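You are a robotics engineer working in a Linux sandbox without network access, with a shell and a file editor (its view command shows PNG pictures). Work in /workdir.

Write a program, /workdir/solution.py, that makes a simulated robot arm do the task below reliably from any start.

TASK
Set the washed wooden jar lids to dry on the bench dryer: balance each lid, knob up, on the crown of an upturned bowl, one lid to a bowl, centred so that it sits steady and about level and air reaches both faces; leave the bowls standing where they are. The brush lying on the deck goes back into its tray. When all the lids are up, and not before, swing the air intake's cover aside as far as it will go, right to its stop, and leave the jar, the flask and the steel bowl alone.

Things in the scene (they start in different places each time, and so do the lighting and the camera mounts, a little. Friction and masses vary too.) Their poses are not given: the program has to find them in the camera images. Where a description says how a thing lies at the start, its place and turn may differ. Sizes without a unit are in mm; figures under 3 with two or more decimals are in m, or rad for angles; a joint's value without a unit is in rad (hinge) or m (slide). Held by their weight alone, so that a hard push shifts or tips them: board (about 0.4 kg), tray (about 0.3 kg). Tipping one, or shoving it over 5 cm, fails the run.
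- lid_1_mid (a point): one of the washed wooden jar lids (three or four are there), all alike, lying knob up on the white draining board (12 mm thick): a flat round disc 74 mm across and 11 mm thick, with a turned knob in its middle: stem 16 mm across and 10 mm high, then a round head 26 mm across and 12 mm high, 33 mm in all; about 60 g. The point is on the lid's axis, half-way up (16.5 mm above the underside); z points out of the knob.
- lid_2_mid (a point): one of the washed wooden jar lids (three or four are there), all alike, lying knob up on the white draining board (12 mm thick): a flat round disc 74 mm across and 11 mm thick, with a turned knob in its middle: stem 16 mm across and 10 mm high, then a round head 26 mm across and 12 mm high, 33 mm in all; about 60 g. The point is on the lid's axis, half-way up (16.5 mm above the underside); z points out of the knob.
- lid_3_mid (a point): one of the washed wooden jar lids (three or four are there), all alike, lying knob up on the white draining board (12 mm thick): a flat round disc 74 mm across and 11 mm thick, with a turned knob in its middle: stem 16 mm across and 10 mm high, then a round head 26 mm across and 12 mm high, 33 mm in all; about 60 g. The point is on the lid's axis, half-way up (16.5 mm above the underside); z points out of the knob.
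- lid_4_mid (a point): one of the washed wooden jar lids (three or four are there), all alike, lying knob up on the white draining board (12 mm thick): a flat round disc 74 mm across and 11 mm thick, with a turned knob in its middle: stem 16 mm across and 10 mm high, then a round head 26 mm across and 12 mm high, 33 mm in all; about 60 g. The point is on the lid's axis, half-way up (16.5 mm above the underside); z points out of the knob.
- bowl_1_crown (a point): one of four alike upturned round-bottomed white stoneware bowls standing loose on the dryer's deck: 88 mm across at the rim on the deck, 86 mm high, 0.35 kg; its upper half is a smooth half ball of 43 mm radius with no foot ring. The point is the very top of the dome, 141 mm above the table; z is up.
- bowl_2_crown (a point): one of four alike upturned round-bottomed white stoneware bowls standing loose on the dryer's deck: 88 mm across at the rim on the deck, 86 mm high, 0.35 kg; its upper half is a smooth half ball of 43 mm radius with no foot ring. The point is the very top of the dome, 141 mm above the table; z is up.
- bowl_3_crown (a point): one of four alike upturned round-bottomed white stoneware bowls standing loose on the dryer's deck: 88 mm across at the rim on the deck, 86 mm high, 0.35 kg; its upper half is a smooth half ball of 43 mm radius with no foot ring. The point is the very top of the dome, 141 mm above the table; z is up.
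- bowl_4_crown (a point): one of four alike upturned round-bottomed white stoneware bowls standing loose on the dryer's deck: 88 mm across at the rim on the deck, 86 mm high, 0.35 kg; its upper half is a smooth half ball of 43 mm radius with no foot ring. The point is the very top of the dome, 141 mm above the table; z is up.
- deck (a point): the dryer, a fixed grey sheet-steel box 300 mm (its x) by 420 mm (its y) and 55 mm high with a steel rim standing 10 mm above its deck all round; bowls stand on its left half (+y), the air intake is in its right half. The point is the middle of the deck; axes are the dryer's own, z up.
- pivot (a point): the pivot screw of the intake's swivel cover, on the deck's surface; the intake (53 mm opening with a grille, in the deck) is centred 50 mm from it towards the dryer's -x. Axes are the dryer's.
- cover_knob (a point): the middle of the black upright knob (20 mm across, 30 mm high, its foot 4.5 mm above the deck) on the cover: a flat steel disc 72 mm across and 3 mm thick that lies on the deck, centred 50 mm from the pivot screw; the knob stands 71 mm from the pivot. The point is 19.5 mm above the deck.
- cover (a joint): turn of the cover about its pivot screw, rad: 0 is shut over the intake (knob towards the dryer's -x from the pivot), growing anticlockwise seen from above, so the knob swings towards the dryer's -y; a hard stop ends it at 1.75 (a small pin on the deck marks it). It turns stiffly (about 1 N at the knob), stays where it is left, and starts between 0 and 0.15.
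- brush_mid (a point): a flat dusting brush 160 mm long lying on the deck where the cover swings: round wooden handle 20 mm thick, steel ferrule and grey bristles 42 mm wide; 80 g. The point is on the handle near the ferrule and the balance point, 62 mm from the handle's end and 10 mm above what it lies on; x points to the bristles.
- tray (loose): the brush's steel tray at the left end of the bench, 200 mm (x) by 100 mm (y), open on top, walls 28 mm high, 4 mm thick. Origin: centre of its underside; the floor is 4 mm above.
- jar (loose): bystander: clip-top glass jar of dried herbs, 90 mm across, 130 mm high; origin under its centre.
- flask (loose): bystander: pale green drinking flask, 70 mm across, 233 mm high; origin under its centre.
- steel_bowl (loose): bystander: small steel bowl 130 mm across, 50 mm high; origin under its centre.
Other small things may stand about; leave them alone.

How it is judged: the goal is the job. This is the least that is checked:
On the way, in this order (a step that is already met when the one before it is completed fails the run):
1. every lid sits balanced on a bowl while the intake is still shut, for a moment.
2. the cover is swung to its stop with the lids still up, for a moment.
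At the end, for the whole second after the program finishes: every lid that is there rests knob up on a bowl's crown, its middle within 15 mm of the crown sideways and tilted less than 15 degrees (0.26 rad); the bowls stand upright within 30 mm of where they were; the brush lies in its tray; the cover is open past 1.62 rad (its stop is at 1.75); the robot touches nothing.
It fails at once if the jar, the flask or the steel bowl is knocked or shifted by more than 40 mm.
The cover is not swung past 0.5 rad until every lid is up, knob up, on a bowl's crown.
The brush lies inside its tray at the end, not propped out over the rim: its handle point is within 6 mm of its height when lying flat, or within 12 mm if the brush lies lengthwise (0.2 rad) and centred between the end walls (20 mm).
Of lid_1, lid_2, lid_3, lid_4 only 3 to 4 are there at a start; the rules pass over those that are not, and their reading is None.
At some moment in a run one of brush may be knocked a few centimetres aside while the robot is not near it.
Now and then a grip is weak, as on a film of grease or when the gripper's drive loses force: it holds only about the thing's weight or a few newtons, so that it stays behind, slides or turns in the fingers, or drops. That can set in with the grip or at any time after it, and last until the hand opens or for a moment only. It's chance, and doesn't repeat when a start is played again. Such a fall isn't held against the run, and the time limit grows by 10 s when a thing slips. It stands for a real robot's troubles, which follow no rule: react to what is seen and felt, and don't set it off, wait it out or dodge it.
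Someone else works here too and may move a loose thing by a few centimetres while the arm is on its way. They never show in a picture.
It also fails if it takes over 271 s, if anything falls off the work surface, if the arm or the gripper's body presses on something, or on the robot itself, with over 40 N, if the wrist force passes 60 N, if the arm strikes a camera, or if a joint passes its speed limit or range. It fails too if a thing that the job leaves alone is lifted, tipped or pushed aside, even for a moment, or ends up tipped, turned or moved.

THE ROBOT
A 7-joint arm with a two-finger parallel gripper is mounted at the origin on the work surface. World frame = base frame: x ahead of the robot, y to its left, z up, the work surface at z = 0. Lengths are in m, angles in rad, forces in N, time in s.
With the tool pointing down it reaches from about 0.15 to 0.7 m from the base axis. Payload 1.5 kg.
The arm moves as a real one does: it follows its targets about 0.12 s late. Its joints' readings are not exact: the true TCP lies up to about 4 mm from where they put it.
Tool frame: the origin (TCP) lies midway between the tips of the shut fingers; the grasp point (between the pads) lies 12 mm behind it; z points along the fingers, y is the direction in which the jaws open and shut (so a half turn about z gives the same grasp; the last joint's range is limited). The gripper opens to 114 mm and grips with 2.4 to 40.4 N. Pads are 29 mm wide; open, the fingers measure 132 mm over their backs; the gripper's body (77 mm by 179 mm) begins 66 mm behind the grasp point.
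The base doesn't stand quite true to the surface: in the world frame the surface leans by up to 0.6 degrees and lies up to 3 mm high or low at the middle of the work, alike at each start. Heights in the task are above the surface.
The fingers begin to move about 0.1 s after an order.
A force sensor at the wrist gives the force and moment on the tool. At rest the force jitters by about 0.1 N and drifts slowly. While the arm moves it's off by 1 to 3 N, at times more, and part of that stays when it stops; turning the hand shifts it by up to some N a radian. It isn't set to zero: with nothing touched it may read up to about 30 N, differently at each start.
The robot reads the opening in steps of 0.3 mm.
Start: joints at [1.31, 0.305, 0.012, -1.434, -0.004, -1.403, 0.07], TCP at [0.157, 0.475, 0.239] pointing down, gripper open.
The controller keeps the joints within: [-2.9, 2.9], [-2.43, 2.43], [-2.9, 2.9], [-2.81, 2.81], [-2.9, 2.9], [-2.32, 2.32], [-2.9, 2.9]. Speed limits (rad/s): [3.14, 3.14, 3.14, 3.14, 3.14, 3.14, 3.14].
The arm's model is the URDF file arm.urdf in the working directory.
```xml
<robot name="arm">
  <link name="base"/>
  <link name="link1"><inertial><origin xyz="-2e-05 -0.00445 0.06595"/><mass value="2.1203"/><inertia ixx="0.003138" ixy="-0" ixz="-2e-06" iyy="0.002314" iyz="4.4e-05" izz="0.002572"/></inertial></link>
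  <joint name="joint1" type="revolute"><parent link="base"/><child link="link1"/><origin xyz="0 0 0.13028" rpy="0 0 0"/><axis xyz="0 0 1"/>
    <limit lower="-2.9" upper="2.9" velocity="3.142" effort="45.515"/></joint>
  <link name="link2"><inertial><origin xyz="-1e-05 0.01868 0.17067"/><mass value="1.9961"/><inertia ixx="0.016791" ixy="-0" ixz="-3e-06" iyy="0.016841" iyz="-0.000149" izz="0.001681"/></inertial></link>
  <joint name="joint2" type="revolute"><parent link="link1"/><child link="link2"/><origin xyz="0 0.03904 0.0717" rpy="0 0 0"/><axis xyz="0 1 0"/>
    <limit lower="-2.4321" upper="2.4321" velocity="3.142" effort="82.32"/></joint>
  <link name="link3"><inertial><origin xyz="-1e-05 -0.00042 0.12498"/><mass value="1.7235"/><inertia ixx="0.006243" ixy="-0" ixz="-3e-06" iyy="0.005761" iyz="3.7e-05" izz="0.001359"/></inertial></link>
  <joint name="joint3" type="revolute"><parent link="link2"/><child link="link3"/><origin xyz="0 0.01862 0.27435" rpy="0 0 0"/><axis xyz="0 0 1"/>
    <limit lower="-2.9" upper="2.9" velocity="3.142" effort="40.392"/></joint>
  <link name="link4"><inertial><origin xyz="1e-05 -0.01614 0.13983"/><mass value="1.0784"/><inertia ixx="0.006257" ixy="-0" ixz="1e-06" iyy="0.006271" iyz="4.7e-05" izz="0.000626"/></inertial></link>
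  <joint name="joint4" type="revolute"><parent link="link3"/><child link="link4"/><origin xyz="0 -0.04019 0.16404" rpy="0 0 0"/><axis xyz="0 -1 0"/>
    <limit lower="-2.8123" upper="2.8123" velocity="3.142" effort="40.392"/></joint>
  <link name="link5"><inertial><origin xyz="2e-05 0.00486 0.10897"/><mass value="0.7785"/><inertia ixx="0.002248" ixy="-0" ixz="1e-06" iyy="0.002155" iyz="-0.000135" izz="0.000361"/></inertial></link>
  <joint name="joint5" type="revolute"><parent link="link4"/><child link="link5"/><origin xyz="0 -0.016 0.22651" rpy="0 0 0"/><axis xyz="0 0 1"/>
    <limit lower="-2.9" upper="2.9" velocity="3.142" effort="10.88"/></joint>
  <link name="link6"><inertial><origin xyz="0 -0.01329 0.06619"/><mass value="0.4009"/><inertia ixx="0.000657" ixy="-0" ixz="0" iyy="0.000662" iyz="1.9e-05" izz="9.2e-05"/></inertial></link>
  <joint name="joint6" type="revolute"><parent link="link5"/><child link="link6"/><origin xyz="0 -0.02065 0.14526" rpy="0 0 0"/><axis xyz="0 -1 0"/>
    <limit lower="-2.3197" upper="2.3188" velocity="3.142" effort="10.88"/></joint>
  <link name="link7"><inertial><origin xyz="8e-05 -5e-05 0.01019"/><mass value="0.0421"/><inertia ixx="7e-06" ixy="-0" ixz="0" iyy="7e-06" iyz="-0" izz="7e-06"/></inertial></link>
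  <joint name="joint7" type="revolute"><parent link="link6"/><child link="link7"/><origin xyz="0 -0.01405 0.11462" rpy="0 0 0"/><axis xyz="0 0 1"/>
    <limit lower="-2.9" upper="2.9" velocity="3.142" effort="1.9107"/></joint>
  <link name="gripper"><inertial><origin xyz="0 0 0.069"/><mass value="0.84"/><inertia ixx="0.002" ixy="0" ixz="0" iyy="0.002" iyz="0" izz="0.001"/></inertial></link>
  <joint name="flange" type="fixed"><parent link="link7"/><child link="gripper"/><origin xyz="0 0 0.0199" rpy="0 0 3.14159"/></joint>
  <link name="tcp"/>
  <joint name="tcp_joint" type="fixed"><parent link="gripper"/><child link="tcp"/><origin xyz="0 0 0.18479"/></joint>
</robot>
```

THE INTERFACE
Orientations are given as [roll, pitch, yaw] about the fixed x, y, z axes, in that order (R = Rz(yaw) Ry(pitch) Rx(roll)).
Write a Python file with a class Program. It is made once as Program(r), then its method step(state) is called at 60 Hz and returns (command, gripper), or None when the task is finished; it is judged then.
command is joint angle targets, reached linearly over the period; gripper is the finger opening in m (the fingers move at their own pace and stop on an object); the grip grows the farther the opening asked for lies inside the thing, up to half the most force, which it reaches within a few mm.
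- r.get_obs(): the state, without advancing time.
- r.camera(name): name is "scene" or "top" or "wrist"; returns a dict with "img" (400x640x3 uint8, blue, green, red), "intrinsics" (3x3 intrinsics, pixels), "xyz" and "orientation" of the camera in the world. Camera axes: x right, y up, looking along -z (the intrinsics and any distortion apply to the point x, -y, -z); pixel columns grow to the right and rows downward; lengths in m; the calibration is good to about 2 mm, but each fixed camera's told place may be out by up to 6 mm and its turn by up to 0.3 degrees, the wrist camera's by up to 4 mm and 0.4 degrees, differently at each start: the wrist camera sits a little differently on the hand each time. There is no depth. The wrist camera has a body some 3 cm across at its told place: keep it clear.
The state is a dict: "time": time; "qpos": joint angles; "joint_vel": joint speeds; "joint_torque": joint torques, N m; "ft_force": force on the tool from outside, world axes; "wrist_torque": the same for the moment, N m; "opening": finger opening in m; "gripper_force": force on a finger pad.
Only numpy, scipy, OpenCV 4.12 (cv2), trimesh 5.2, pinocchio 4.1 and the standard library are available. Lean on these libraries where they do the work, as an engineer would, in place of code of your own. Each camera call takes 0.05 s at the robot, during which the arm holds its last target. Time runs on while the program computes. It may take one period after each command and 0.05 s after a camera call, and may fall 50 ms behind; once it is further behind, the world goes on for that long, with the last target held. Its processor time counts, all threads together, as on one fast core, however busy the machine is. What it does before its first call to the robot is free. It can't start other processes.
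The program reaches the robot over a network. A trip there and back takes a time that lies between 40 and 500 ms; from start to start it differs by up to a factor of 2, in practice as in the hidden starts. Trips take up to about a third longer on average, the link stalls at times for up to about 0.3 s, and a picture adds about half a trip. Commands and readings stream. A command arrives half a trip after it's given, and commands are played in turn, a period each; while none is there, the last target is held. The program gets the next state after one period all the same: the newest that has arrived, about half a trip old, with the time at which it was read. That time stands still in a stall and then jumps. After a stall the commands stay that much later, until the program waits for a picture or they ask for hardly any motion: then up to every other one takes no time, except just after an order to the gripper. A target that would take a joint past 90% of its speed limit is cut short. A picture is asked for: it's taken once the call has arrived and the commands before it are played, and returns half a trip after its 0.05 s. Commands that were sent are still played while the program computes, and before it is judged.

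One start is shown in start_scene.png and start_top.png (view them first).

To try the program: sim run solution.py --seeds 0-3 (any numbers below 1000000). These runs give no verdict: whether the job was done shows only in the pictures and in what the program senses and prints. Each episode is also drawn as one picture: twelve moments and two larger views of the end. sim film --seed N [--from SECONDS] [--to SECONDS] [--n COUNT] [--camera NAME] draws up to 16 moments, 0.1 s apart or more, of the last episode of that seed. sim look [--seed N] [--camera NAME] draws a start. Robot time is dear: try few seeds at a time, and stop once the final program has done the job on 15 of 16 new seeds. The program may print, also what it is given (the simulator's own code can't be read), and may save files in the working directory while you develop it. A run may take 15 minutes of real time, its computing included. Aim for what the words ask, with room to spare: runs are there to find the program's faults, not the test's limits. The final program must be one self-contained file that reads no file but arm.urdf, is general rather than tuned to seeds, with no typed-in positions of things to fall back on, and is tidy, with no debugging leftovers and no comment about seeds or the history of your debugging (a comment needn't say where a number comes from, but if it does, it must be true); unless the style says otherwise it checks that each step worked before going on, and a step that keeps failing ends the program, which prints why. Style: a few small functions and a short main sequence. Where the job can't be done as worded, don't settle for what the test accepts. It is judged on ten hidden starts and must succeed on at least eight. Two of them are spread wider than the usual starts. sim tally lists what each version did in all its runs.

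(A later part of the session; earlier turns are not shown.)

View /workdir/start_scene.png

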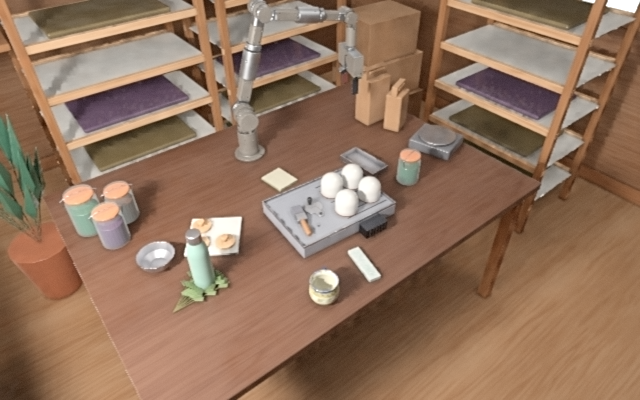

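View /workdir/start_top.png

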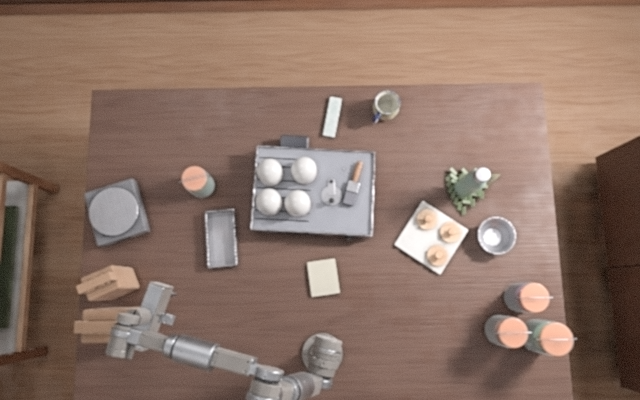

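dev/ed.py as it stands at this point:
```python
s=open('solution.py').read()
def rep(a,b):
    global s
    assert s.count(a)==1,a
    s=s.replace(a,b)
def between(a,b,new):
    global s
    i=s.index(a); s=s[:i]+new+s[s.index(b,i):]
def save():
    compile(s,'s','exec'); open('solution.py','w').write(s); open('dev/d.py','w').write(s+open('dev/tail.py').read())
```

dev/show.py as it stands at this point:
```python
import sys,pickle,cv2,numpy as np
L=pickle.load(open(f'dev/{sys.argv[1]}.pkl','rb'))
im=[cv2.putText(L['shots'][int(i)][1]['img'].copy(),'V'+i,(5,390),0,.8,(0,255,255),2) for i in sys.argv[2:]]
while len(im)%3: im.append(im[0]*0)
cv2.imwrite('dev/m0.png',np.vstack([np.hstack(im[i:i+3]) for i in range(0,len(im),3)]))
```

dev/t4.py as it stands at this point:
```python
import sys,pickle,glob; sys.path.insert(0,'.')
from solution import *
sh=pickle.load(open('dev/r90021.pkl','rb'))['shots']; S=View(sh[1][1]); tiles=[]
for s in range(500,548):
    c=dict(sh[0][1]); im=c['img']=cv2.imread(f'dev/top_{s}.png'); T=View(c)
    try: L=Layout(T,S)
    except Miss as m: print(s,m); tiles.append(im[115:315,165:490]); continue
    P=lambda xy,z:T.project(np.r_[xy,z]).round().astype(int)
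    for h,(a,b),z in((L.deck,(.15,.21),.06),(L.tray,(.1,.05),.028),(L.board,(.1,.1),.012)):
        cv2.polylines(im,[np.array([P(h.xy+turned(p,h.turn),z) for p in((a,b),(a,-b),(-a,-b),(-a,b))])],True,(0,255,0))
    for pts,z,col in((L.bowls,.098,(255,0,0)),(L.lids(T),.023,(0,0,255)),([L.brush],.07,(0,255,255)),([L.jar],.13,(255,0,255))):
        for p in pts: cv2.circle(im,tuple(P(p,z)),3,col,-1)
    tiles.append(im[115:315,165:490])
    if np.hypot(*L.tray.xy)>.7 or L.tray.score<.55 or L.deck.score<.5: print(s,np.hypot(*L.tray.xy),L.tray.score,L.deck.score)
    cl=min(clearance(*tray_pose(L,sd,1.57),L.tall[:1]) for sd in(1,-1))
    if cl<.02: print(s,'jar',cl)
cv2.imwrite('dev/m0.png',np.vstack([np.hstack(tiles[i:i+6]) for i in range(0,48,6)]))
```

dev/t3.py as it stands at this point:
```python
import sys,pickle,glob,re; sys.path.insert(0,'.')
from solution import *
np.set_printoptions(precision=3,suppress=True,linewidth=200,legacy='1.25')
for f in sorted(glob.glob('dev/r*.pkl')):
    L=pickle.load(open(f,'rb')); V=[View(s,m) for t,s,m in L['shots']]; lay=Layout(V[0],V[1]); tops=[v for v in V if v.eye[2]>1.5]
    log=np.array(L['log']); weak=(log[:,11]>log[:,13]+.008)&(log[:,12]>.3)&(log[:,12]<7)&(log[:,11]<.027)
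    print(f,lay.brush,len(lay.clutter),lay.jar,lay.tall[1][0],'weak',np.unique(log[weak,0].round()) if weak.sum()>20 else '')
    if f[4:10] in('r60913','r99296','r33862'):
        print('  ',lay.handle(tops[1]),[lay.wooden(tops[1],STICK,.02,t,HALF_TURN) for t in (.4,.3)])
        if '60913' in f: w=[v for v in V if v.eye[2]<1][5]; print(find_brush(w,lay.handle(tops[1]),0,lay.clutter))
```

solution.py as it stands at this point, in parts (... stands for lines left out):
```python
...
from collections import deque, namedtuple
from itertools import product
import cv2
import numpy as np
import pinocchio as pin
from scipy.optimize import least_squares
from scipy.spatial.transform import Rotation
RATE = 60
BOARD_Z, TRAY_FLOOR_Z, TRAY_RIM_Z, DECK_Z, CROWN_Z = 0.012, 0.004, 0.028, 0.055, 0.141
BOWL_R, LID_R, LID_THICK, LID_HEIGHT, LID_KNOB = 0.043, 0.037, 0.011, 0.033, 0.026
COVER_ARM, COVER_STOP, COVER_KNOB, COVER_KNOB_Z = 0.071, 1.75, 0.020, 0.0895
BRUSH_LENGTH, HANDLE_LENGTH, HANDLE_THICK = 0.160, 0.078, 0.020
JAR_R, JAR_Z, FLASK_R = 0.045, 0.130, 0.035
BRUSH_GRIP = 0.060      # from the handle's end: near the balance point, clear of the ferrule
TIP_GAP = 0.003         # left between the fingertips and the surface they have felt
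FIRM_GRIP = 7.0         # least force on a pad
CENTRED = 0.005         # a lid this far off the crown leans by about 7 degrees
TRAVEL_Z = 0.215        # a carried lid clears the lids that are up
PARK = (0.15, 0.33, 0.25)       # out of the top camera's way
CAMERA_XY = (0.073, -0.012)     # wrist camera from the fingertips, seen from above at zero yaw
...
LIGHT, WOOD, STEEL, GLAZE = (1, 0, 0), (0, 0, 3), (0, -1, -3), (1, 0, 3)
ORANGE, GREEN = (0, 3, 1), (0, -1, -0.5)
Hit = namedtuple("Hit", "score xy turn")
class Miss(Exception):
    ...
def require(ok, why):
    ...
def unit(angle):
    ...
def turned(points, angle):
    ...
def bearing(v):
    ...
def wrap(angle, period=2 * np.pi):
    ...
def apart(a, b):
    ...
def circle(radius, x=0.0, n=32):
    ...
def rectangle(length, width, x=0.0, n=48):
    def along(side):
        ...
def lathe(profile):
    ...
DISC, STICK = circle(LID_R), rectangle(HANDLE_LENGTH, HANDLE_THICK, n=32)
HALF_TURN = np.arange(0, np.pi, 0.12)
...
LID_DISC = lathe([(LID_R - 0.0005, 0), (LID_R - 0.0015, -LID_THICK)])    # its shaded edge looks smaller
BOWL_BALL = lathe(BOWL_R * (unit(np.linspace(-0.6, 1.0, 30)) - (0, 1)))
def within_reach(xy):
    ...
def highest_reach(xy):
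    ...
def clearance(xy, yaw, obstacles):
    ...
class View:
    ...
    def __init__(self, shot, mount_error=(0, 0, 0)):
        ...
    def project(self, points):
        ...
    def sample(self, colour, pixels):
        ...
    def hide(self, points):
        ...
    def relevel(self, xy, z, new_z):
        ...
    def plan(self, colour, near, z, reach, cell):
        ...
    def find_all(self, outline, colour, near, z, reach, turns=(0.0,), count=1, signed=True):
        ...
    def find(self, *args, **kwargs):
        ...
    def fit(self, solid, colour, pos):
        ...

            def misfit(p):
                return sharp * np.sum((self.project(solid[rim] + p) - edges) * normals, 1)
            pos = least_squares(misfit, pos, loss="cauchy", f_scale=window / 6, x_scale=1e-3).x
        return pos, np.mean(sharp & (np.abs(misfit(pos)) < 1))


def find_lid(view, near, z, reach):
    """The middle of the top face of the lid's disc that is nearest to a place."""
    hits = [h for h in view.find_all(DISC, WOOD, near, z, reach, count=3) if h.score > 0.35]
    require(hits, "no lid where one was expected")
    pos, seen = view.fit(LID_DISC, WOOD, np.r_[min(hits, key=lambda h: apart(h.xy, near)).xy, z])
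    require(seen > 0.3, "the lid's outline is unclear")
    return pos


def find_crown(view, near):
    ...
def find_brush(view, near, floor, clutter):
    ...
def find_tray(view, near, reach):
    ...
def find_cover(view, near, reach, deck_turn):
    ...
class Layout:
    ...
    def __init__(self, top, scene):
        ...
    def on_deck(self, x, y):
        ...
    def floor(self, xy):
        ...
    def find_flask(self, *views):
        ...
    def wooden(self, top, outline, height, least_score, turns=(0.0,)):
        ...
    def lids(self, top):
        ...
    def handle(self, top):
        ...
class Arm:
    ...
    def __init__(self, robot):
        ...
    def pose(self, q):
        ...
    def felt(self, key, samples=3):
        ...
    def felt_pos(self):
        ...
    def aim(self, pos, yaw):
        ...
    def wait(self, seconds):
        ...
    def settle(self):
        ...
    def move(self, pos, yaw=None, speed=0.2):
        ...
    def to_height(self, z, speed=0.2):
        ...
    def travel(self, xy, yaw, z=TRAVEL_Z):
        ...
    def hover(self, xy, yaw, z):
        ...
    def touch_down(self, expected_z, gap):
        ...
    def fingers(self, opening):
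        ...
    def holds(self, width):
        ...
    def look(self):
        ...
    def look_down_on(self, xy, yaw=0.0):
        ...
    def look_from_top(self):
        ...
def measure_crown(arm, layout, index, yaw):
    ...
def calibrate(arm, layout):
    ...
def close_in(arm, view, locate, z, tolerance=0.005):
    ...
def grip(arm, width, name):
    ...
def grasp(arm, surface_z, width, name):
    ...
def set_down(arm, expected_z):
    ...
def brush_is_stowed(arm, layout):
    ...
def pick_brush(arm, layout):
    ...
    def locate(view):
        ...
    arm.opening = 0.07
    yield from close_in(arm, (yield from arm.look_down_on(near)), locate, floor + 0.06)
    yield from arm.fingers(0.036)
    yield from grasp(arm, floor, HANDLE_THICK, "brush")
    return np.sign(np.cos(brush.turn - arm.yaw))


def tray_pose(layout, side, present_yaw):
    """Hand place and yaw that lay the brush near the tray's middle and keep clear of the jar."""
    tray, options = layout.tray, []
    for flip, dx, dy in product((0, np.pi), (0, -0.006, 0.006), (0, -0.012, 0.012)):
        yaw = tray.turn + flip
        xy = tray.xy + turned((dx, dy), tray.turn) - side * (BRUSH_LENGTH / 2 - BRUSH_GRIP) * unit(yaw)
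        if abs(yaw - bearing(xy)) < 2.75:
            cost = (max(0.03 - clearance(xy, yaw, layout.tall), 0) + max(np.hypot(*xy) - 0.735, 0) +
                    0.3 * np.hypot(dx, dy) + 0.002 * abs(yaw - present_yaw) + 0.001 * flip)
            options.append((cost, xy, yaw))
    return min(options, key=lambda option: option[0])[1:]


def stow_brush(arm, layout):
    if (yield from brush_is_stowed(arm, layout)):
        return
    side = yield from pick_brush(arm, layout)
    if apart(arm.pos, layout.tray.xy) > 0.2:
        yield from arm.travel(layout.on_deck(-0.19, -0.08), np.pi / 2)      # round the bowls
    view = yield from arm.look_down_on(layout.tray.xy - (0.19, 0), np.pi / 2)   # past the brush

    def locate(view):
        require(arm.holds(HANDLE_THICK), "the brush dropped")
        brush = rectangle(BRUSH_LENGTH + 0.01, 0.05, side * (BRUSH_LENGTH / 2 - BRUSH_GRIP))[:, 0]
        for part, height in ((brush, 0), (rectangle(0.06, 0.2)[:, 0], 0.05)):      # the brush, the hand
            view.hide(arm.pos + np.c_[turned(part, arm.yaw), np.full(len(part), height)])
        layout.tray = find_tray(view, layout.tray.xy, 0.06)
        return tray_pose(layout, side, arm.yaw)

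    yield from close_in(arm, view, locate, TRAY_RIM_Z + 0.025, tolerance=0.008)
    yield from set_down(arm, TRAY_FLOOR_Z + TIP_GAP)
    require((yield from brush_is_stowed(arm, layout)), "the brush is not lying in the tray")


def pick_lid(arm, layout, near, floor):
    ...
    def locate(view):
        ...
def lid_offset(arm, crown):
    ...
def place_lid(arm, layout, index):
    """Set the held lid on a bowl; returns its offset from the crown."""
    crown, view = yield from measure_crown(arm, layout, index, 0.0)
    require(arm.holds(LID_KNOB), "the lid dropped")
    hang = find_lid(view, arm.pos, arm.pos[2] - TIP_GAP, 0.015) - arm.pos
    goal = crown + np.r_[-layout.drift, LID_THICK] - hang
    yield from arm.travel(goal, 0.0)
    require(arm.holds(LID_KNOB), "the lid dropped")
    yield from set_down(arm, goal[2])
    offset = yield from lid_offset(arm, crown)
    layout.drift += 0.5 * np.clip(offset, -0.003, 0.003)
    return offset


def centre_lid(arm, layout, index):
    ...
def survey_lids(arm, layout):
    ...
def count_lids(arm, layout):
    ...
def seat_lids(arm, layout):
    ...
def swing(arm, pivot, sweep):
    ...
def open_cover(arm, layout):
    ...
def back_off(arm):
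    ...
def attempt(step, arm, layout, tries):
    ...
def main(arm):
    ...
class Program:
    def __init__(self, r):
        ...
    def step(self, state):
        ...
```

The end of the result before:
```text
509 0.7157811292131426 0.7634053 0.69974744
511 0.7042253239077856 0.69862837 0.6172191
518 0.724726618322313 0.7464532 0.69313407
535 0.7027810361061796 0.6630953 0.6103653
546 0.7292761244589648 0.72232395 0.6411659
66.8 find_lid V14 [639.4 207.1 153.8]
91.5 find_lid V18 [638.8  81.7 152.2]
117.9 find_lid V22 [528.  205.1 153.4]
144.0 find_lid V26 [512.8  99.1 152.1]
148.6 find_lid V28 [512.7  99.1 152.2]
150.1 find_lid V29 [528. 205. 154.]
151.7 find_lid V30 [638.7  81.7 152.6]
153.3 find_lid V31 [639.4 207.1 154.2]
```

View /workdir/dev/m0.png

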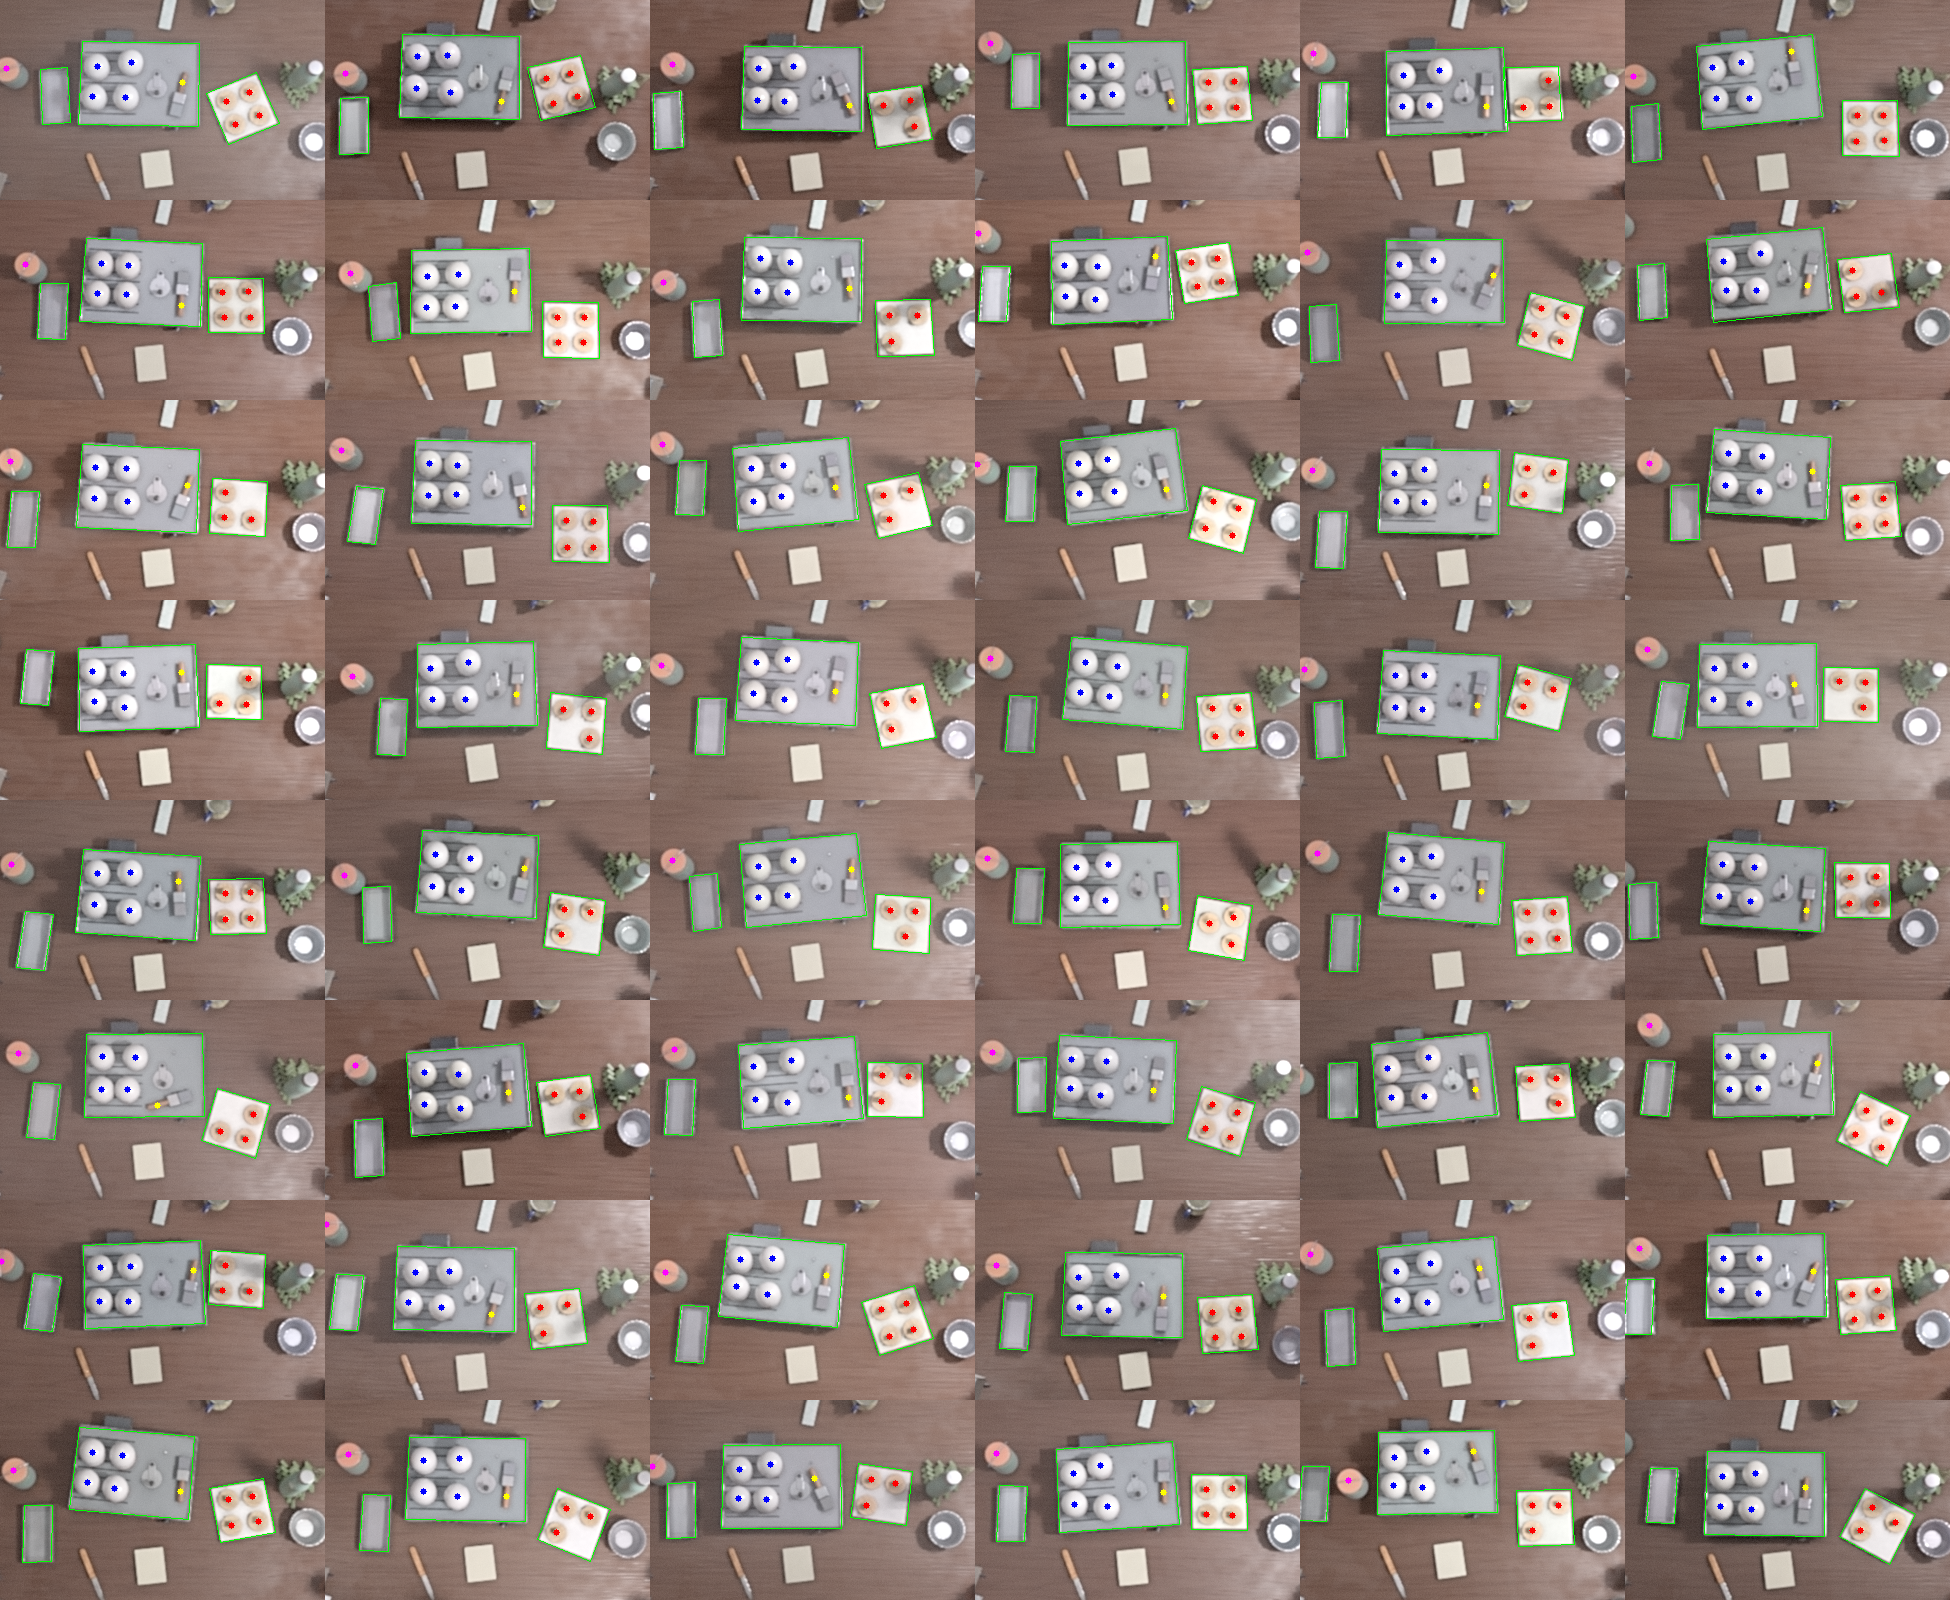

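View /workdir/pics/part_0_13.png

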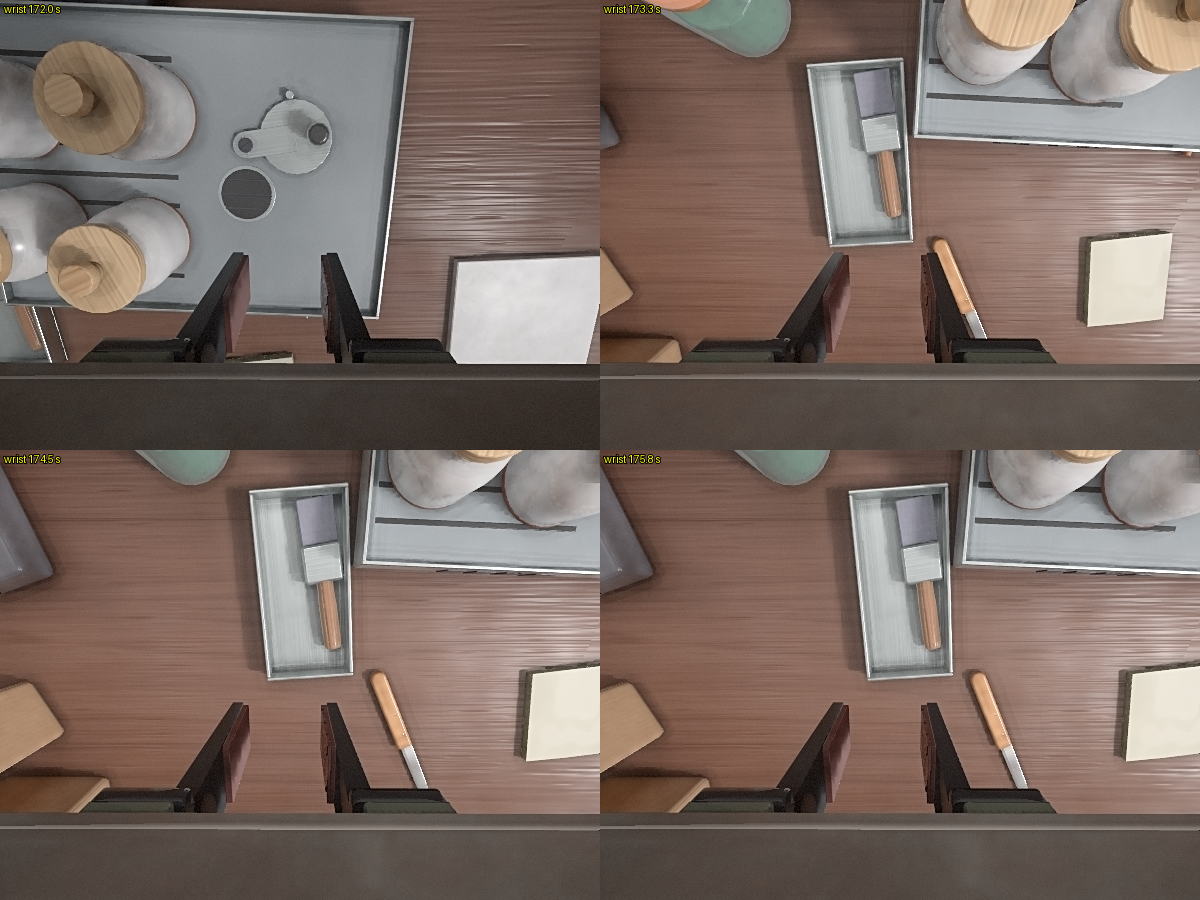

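```bash
cd /workdir; PYTHONPATH=dev python3 - <<'E'
from ed import *
between("def tray_pose(","def stow_brush",'''def tray_pose(layout, side, present_yaw):
    """Hand place and yaw that lay the brush near the tray's middle, clear of the jar and the bowls."""
    tray, options = layout.tray, []
    obstacles = layout.tall + [(bowl, BOWL_R) for bowl in layout.bowls]
    for flip, dx, dy in product((0, np.pi), (0, -0.005, 0.005), np.linspace(-0.015, 0.015, 11)):
        yaw = tray.turn + flip
        xy = tray.xy + turned((dx, dy), tray.turn) - side * (BRUSH_LENGTH / 2 - BRUSH_GRIP) * unit(yaw)
        if abs(yaw - bearing(xy)) < 2.75:
            cost = (max(0.02 - clearance(xy, yaw, obstacles), 0) + max(np.hypot(*xy) - 0.735, 0) +
                    0.3 * np.hypot(dx, dy) + 0.002 * abs(yaw - present_yaw) + 0.001 * flip)
            options.append((cost, xy, yaw))
    return min(options, key=lambda option: option[0])[1:]


''')
rep("locate, TRAY_RIM_Z + 0.025, tolerance=0.008)","locate, TRAY_RIM_Z + 0.025, tolerance=0.007)")
save()
E
cat > dev/t5.py <<'E'
import sys,pickle,glob; sys.path.insert(0,'.')
from solution import *
sh=pickle.load(open('dev/r90021.pkl','rb'))['shots']; S=View(sh[1][1]); o=[]
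for s in range(500,548):
    c=dict(sh[0][1]); c['img']=cv2.imread(f'dev/top_{s}.png'); L=Layout(View(c),S)
    ob=[(b,BOWL_R) for b in L.bowls]
    o.append((round(1e3*min(clearance(*tray_pose(L,sd,1.57),ob) for sd in(1,-1))),round(1e3*clearance(L.tray.xy,L.tray.turn,ob)),s))
print(sorted(o)[:12])
E
python3 dev/t5.py; for s in 546 501 533; do sim run dev/d.py --seeds $s; done
```

```text
[(20, 14, 533), (21, 32, 519), (22, 10, 500), (23, 24, 523), (24, 32, 517), (26, 26, 507), (32, 34, 506), (38, 40, 534), (38, 51, 520), (46, 46, 527), (53, 64, 543), (62, 62, 526)]
seed 546: ran (183.1 s, 0.91 s of it while the program computed)
  peaks (forces smoothed over 0.04 s; joint_speed as a share of its limit): {'wrist_N': 11.01, 'joint_speed': 0.6}; upsets: ['brush knocked at 40.0 s']
  printed:
      placed [1.6 0.2]
    84.3 seat_lids: no lid where one was expected
      placed [-1.3  0.1]
      placed [ 0.5 -0.2]
    181.5 Done.
    dev/r56362
seed 546 drawn, picture: /workdir/pics/film_24_546.png
1 run
seed 501: ran (216.14 s, 0.95 s of it while the program computed)
  peaks (forces smoothed over 0.04 s; joint_speed as a share of its limit): {'wrist_N': 11.99, 'joint_speed': 0.6}; upsets: ['brush knocked at 40.7 s']
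  printed:
      placed [-0.2 -0.3]
      placed [ 1.  -0.1]
    110.7 seat_lids: no lid where one was expected
      placed [ 0.7 -0.1]
      placed [-0.2 -0.8]
    214.6 Done.
    dev/r38827
seed 501 drawn, picture: /workdir/pics/film_25_501.png
1 run
seed 533: ran (176.39 s, 0.92 s of it while the program computed)
  peaks (forces smoothed over 0.04 s; joint_speed as a share of its limit): {'wrist_N': 11.65, 'joint_speed': 0.6}
  printed:
      placed [0.3 1.2]
      placed [-0.3  0.3]
      placed [-0.4  0.2]
      placed [ 0.9 -0.5]
    174.8 Done.
    dev/r18508
seed 533 drawn, picture: /workdir/pics/film_26_533.png
1 run
```

```bash
cd /workdir; for f in r56362 r38827; do grep -B8 -A4 "PRINT seat" dev/$f.txt|cut -c1-120; done; python3 dev/show.py r56362 15 16 17; cp dev/m0.png dev/m1.png;  python3 dev/show.py r38827 19 20 21; python3 -c "
import cv2,numpy as np; cv2.imwrite('dev/m0.png',np.vstack([cv2.imread('dev/m1.png'),cv2.imread('dev/m0.png')]))"
```

View /workdir/dev/m0.png

```text
70.8 find_lid V15 [ 357.5 -305.    19.9]
73.1 fit V16 ([ 357.7 -305.    18.2] 0.9891)
73.1 find_lid V16 [ 357.7 -305.    18.2]
74.1 > touch_down [ 357.5 -305.    70. ]
78.4 < touch_down None [ 357.5 -305.    22.6] 0.0000
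81.2 > place_lid [ 357.5 -305.   215. ]
84.3 fit V17 ([518.1 183.6 138.8] 0.9457)
84.3 find_crown V17 [518.1 183.6 138.8]
84.3 PRINT seat_lids: no lid where one was expected
88.0 > touch_down [ 357.5 -305.    62.6]
91.7 < touch_down None [ 357.5 -305.    22.6] 0.0000
95.0 > survey_lids [ 357.5 -305.   215. ]
98.3 lids V18 ([663.   66.8] [ 363.8 -309.9] [ 455.6 -407.3])
96.0 find_lid V19 [ 613.4 -356.4   25.2]
98.4 fit V20 ([ 615.4 -355.6   23.1] 1.0000)
98.4 find_lid V20 [ 615.4 -355.6   23.1]
99.4 > touch_down [ 613.4 -356.4   70. ]
104.5 < touch_down None [ 613.4 -356.4   23.3] 0.4000
107.2 > place_lid [ 613.4 -356.4  215. ]
110.7 fit V21 ([529.1 196.1 142.4] 0.8830)
110.7 find_crown V21 [529.1 196.1 142.4]
110.7 PRINT seat_lids: no lid where one was expected
114.9 > touch_down [ 613.4 -356.4   63.3]
119.4 < touch_down None [ 613.4 -356.4   23.6] 0.4000
122.7 > survey_lids [ 613.4 -356.4  215. ]
126.9 lids V22 ([664.4  94.3] [ 604.8 -352.2] [656.1 204.7] [ 517.1 -377.6])
```

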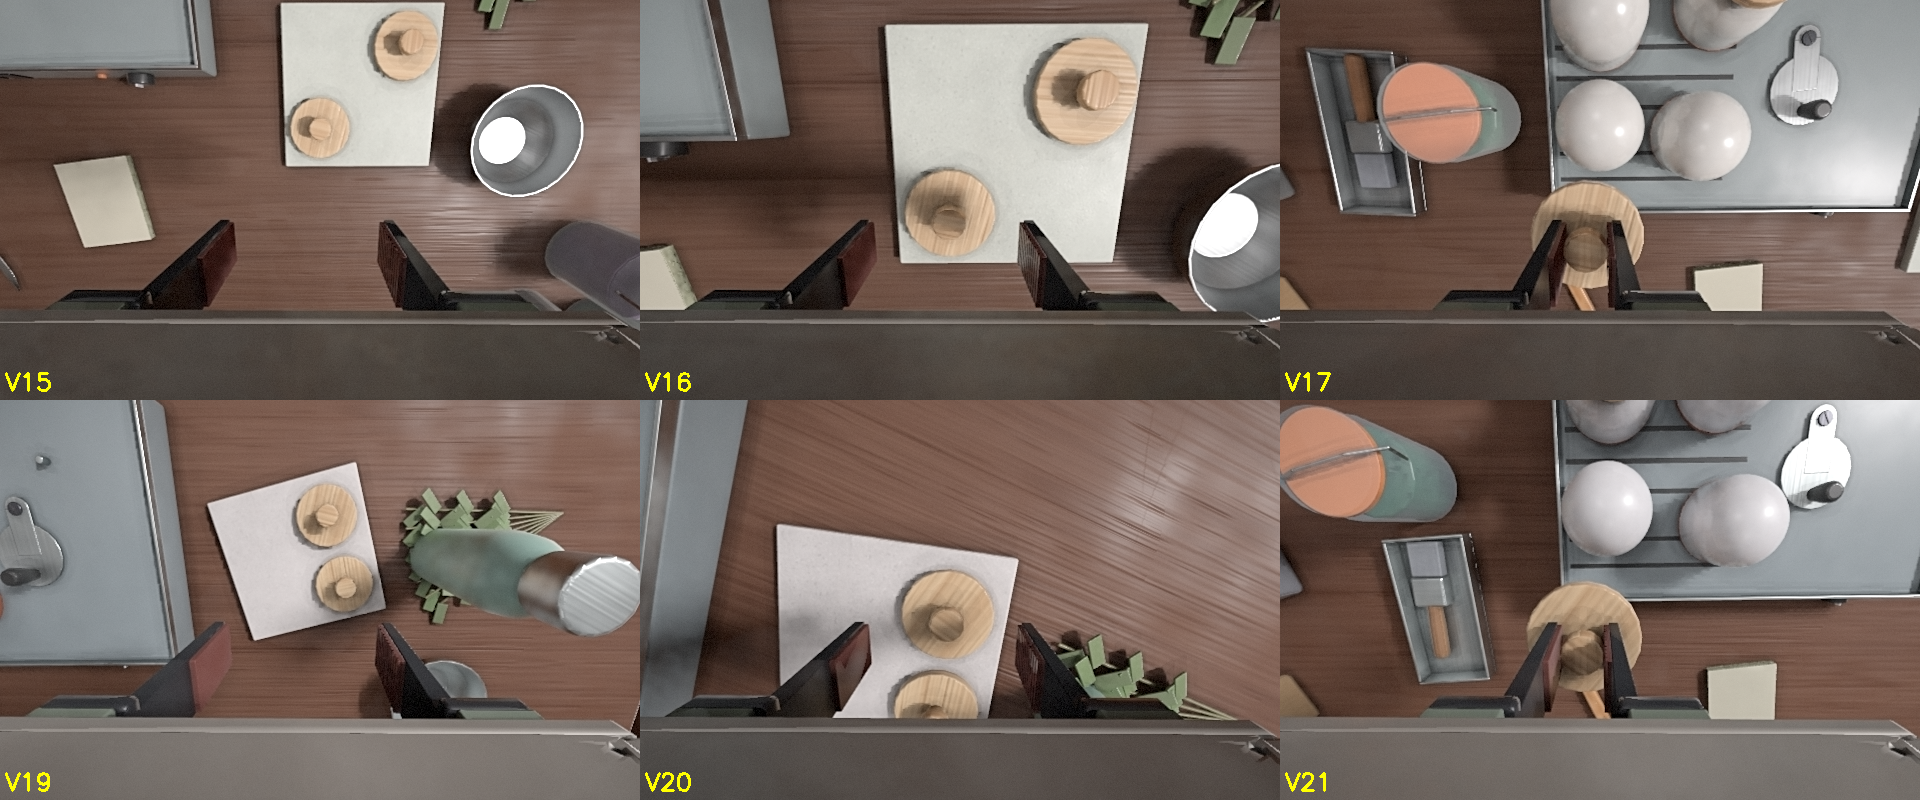

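```bash
cd /workdir; grep -o "(tall.*(clutter" dev/r38827.txt; PYTHONPATH=dev python3 - <<'E'
from ed import *
rep("def find_lid(view, near, z, reach):","def find_lid(view, near, z, reach, least_score=0.35):")
rep("count=3) if h.score > 0.35]","count=3) if h.score > least_score]")
rep("    hang = find_lid(view, arm.pos, arm.pos[2] - TIP_GAP, 0.015) - arm.pos","    hang = find_lid(view, arm.pos, arm.pos[2] - TIP_GAP, 0.012, least_score=0.1) - arm.pos  # partly hidden")
save()
E
cat > dev/t6.py <<'E'
import sys,pickle,glob,re; sys.path.insert(0,'.')
from solution import *
np.set_printoptions(precision=2,suppress=True,linewidth=200); o=[]
for f in sorted(glob.glob('dev/r*.pkl')):
    L=pickle.load(open(f,'rb')); ev=[e for e in L['ev'] if ' fit ' not in e and 'INJ' not in e]; log=np.array(L['log'])
    for i,e in enumerate(ev):
        if '> place_lid' in e:
            n=int(re.search(r'V(\d+)',ev[i+1]).group(1)); t,sh,m=L['shots'][n]; v=View(sh,m); r=log[np.searchsorted(log[:,0],t)]; pos=r[1:4]
            if r[11]<.02: continue
            p=find_lid(v,pos,pos[2]-TIP_GAP,.012,.1); o.append([*(p-pos)*1e3,v.fit(LID_DISC,WOOD,p)[1],v.find(DISC,WOOD,pos,pos[2]-TIP_GAP,.012).score])
o=np.array(o); print(len(o),o.min(0),o.mean(0),o.max(0))
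E
python3 dev/t6.py; sim run solution.py --seeds 100-103
```

```text
(tall (([560.  431.3] 0.0450) ([ 551.9 -502.3] 0.0350))) (clutter
56 [ -1.27  -1.48 -10.49   0.35   0.34] [ 0.68 -0.4  -2.5   0.6   0.5 ] [3.33 0.77 4.49 0.79 0.64]
seed 100: ran (176.3 s, 0.99 s of it while the program computed)
  peaks (forces smoothed over 0.04 s; joint_speed as a share of its limit): {'wrist_N': 10.42, 'joint_speed': 0.61}; upsets: ['brush knocked at 40.1 s']
  printed:
    Done.
seed 101: ran (153.35 s, 0.92 s of it while the program computed)
  peaks (forces smoothed over 0.04 s; joint_speed as a share of its limit): {'wrist_N': 10.53, 'joint_speed': 0.6}; upsets: ['brush knocked at 41.2 s']
  printed:
    Done.
seed 102: ran (177.12 s, 0.98 s of it while the program computed)
  peaks (forces smoothed over 0.04 s; joint_speed as a share of its limit): {'wrist_N': 9.77, 'joint_speed': 0.6}; upsets: ['tray was moved 26 mm at 10.0 s', 'brush knocked at 46.2 s']
  printed:
    Done.
seed 103: ran (148.36 s, 0.97 s of it while the program computed)
  peaks (forces smoothed over 0.04 s; joint_speed as a share of its limit): {'wrist_N': 8.96, 'joint_speed': 0.6}; upsets: ['tray was moved 18 mm at 9.7 s', 'brush knocked at 38.1 s']
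  printed:
    Done.
seed 100 drawn, picture: /workdir/pics/film_30_100.png
seed 101 drawn, picture: /workdir/pics/film_30_101.png
seed 102 drawn, picture: /workdir/pics/film_30_102.png
seed 103 drawn, picture: /workdir/pics/film_30_103.png
4 run
```

```bash
cd /workdir; sim run solution.py --seeds 104-109; sim run solution.py --seeds 110-115; python3 - <<'E'
import cv2,numpy as np,glob
t=[cv2.putText(cv2.resize(cv2.imread(glob.glob(f'pics/film_*_{s}.png')[0])[800:990,730:1110],None,fx=1.3,fy=1.3,interpolation=cv2.INTER_CUBIC),str(s),(5,20),0,.6,(0,255,255),2) for s in range(100,116)]
cv2.imwrite('dev/m0.png',np.vstack([np.hstack(t[i:i+4]) for i in range(0,16,4)]))
E
```

View /workdir/dev/m0.png

```text
seed 104: ran (180.67 s, 0.99 s of it while the program computed)
  peaks (forces smoothed over 0.04 s; joint_speed as a share of its limit): {'wrist_N': 10.62, 'joint_speed': 0.6}; upsets: ['brush knocked at 41.6 s']
  printed:
    Done.
seed 105: ran (154.61 s, 1.06 s of it while the program computed)
  peaks (forces smoothed over 0.04 s; joint_speed as a share of its limit): {'wrist_N': 9.56, 'joint_speed': 0.6}; upsets: ['tray was moved 29 mm at 31.6 s', 'brush knocked at 42.7 s']
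  printed:
    Done.
seed 106: ran (180.27 s, 1.0 s of it while the program computed)
  peaks (forces smoothed over 0.04 s; joint_speed as a share of its limit): {'wrist_N': 11.49, 'joint_speed': 0.61}; upsets: ['brush knocked at 43.9 s']
  printed:
    Done.
seed 107: ran (176.71 s, 0.97 s of it while the program computed)
  peaks (forces smoothed over 0.04 s; joint_speed as a share of its limit): {'wrist_N': 10.1, 'joint_speed': 0.6}; upsets: ['brush knocked at 39.7 s']
  printed:
    Done.
seed 108: ran (146.24 s, 0.94 s of it while the program computed)
  peaks (forces smoothed over 0.04 s; joint_speed as a share of its limit): {'wrist_N': 10.07, 'joint_speed': 0.61}; upsets: ['tray was moved 27 mm at 10.0 s', 'brush knocked at 39.1 s']
  printed:
    Done.
seed 109: ran (149.87 s, 0.89 s of it while the program computed)
  peaks (forces smoothed over 0.04 s; joint_speed as a share of its limit): {'wrist_N': 11.68, 'joint_speed': 0.61}
  printed:
    Done.
seed 104 drawn, picture: /workdir/pics/film_36_104.png
seed 105 drawn, picture: /workdir/pics/film_36_105.png
seed 106 drawn, picture: /workdir/pics/film_36_106.png
seed 107 drawn, picture: /workdir/pics/film_36_107.png
seed 108 drawn, picture: /workdir/pics/film_36_108.png
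seed 109 drawn, picture: /workdir/pics/film_36_109.png
6 run
seed 110: ran (148.6 s, 0.99 s of it while the program computed)
  peaks (forces smoothed over 0.04 s; joint_speed as a share of its limit): {'wrist_N': 11.5, 'joint_speed': 0.6}; upsets: ['brush knocked at 39.8 s']
  printed:
    Done.
seed 111: ran (147.0 s, 0.92 s of it while the program computed)
  peaks (forces smoothed over 0.04 s; joint_speed as a share of its limit): {'wrist_N': 11.92, 'joint_speed': 0.61}; upsets: ['brush knocked at 38.9 s']
  printed:
    Done.
seed 112: ran (148.27 s, 0.98 s of it while the program computed)
  peaks (forces smoothed over 0.04 s; joint_speed as a share of its limit): {'wrist_N': 12.42, 'joint_speed': 0.6}; upsets: ['brush knocked at 40.3 s']
  printed:
    Done.
seed 113: ran (153.18 s, 0.97 s of it while the program computed)
  peaks (forces smoothed over 0.04 s; joint_speed as a share of its limit): {'wrist_N': 10.76, 'joint_speed': 0.61}
  printed:
    Done.
seed 114: ran (146.57 s, 0.92 s of it while the program computed)
  peaks (forces smoothed over 0.04 s; joint_speed as a share of its limit): {'wrist_N': 10.15, 'joint_speed': 0.61}; upsets: ['brush knocked at 43.2 s']
  printed:
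    Done.
seed 115: ran (151.37 s, 0.88 s of it while the program computed)
  peaks (forces smoothed over 0.04 s; joint_speed as a share of its limit): {'wrist_N': 10.13, 'joint_speed': 0.6}; upsets: ['brush knocked at 7.6 s']
  printed:
    Done.
seed 110 drawn, picture: /workdir/pics/film_42_110.png
seed 111 drawn, picture: /workdir/pics/film_42_111.png
seed 112 drawn, picture: /workdir/pics/film_42_112.png
seed 113 drawn, picture: /workdir/pics/film_42_113.png
seed 114 drawn, picture: /workdir/pics/film_42_114.png
seed 115 drawn, picture: /workdir/pics/film_42_115.png
6 run
```

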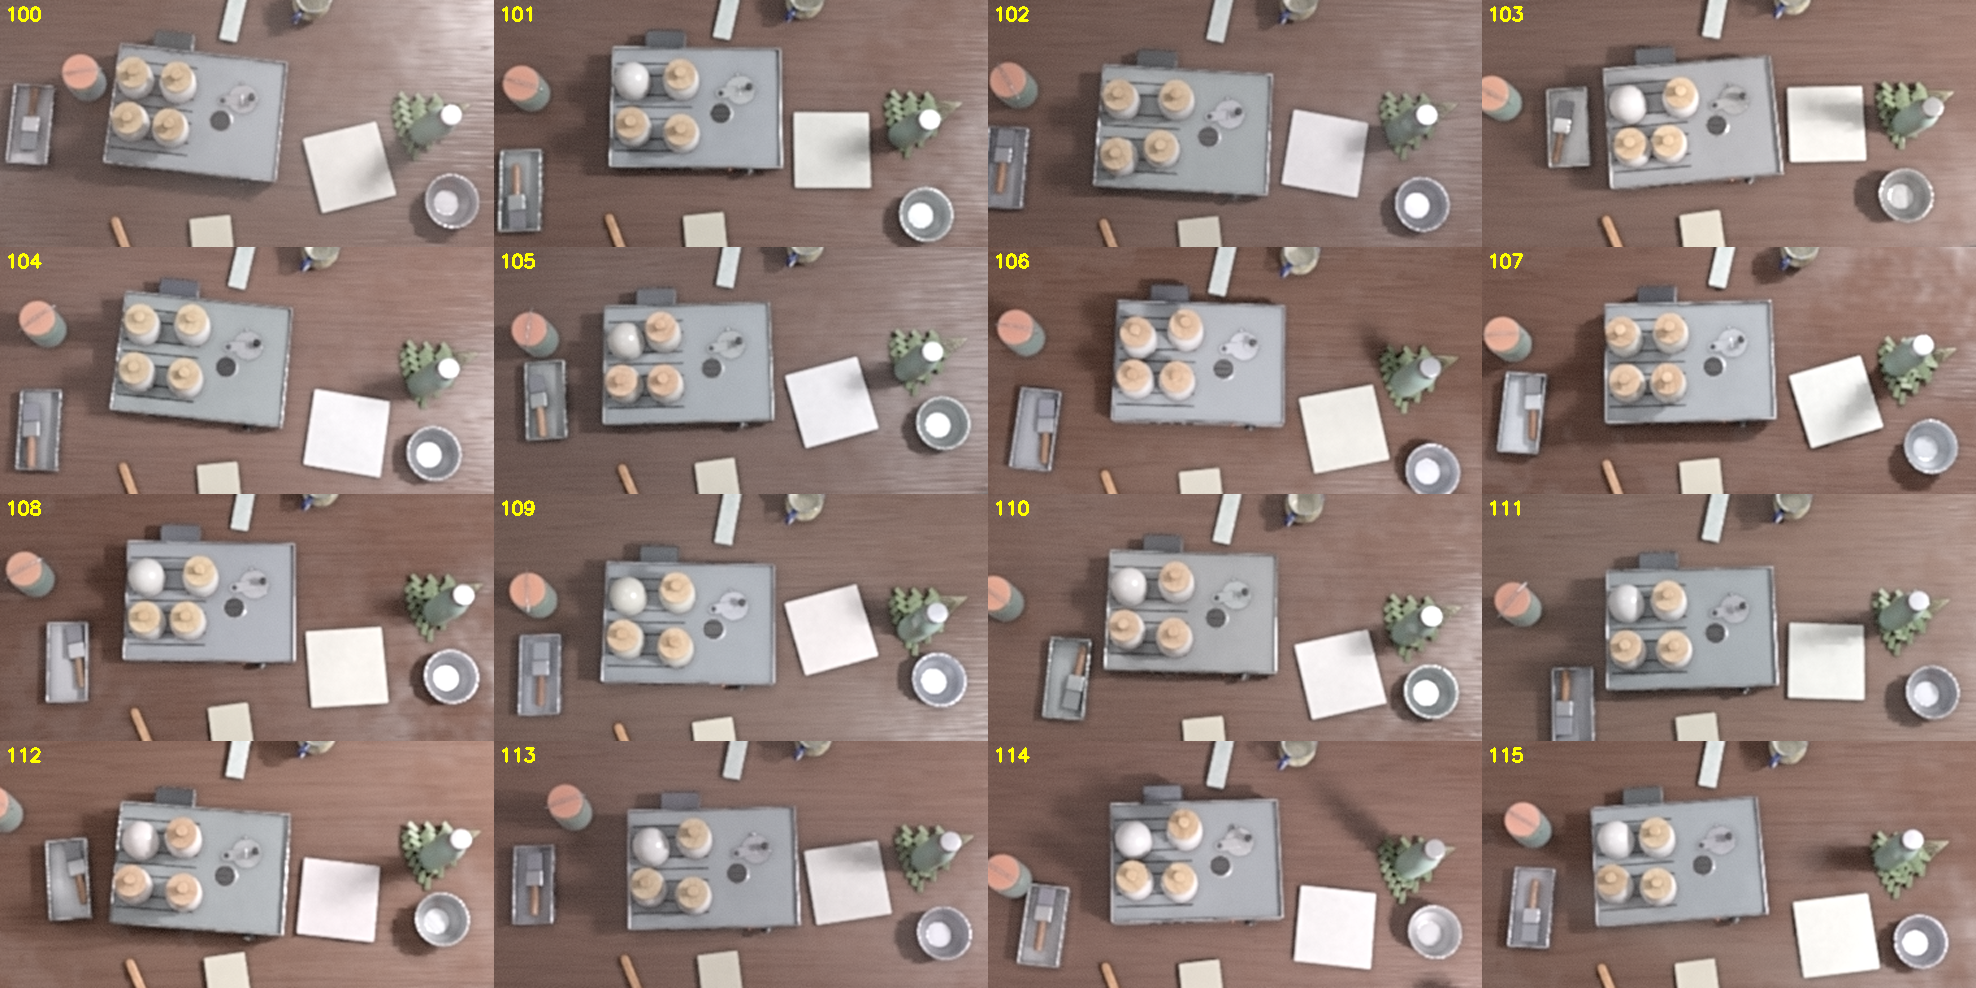

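```bash
cd /workdir; sim tally | cut -c1-220; grep -n -i -E "seed|debug|pickle|open\(|dev/" solution.py; wc -l solution.py
```

```text
version 1, dev/probe.py: 2 runs, on seeds 0-1; peak wrist force 2 N, highest fall 0 mm, largest shift of a thing to be left alone 0 mm
version 2, dev/d.py: 1 runs, on seeds 0; peak wrist force 28 N, highest fall 2 mm, largest shift of a thing to be left alone 0 mm
version 3, dev/d.py: 4 runs, on seeds 1-4; peak wrist force 9 N, highest fall 0 mm, largest shift of a thing to be left alone 0 mm
version 4, dev/d.py: 1 runs, on seeds 2; peak wrist force 10 N, highest fall 0 mm, largest shift of a thing to be left alone 0 mm
version 5, dev/d.py: 6 runs, on seeds 3-8; peak wrist force 10 N, highest fall 0 mm, largest shift of a thing to be left alone 0 mm
version 6, dev/di.py: 3 runs, on seeds 5-7; peak wrist force 16 N, highest fall 160 mm, largest shift of a thing to be left alone 3 mm
version 7, dev/d.py: 6 runs, on seeds 9-14; peak wrist force 13 N, highest fall 0 mm, largest shift of a thing to be left alone 0 mm
version 8, dev/d.py: 3 runs, on seeds 501,533,546; peak wrist force 12 N, highest fall 0 mm, largest shift of a thing to be left alone 0 mm
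version 9, solution.py as it stands: 16 runs, on seeds 100-115; peak wrist force 12 N, highest fall 0 mm, largest shift of a thing to be left alone 0 mm
725 solution.py
```

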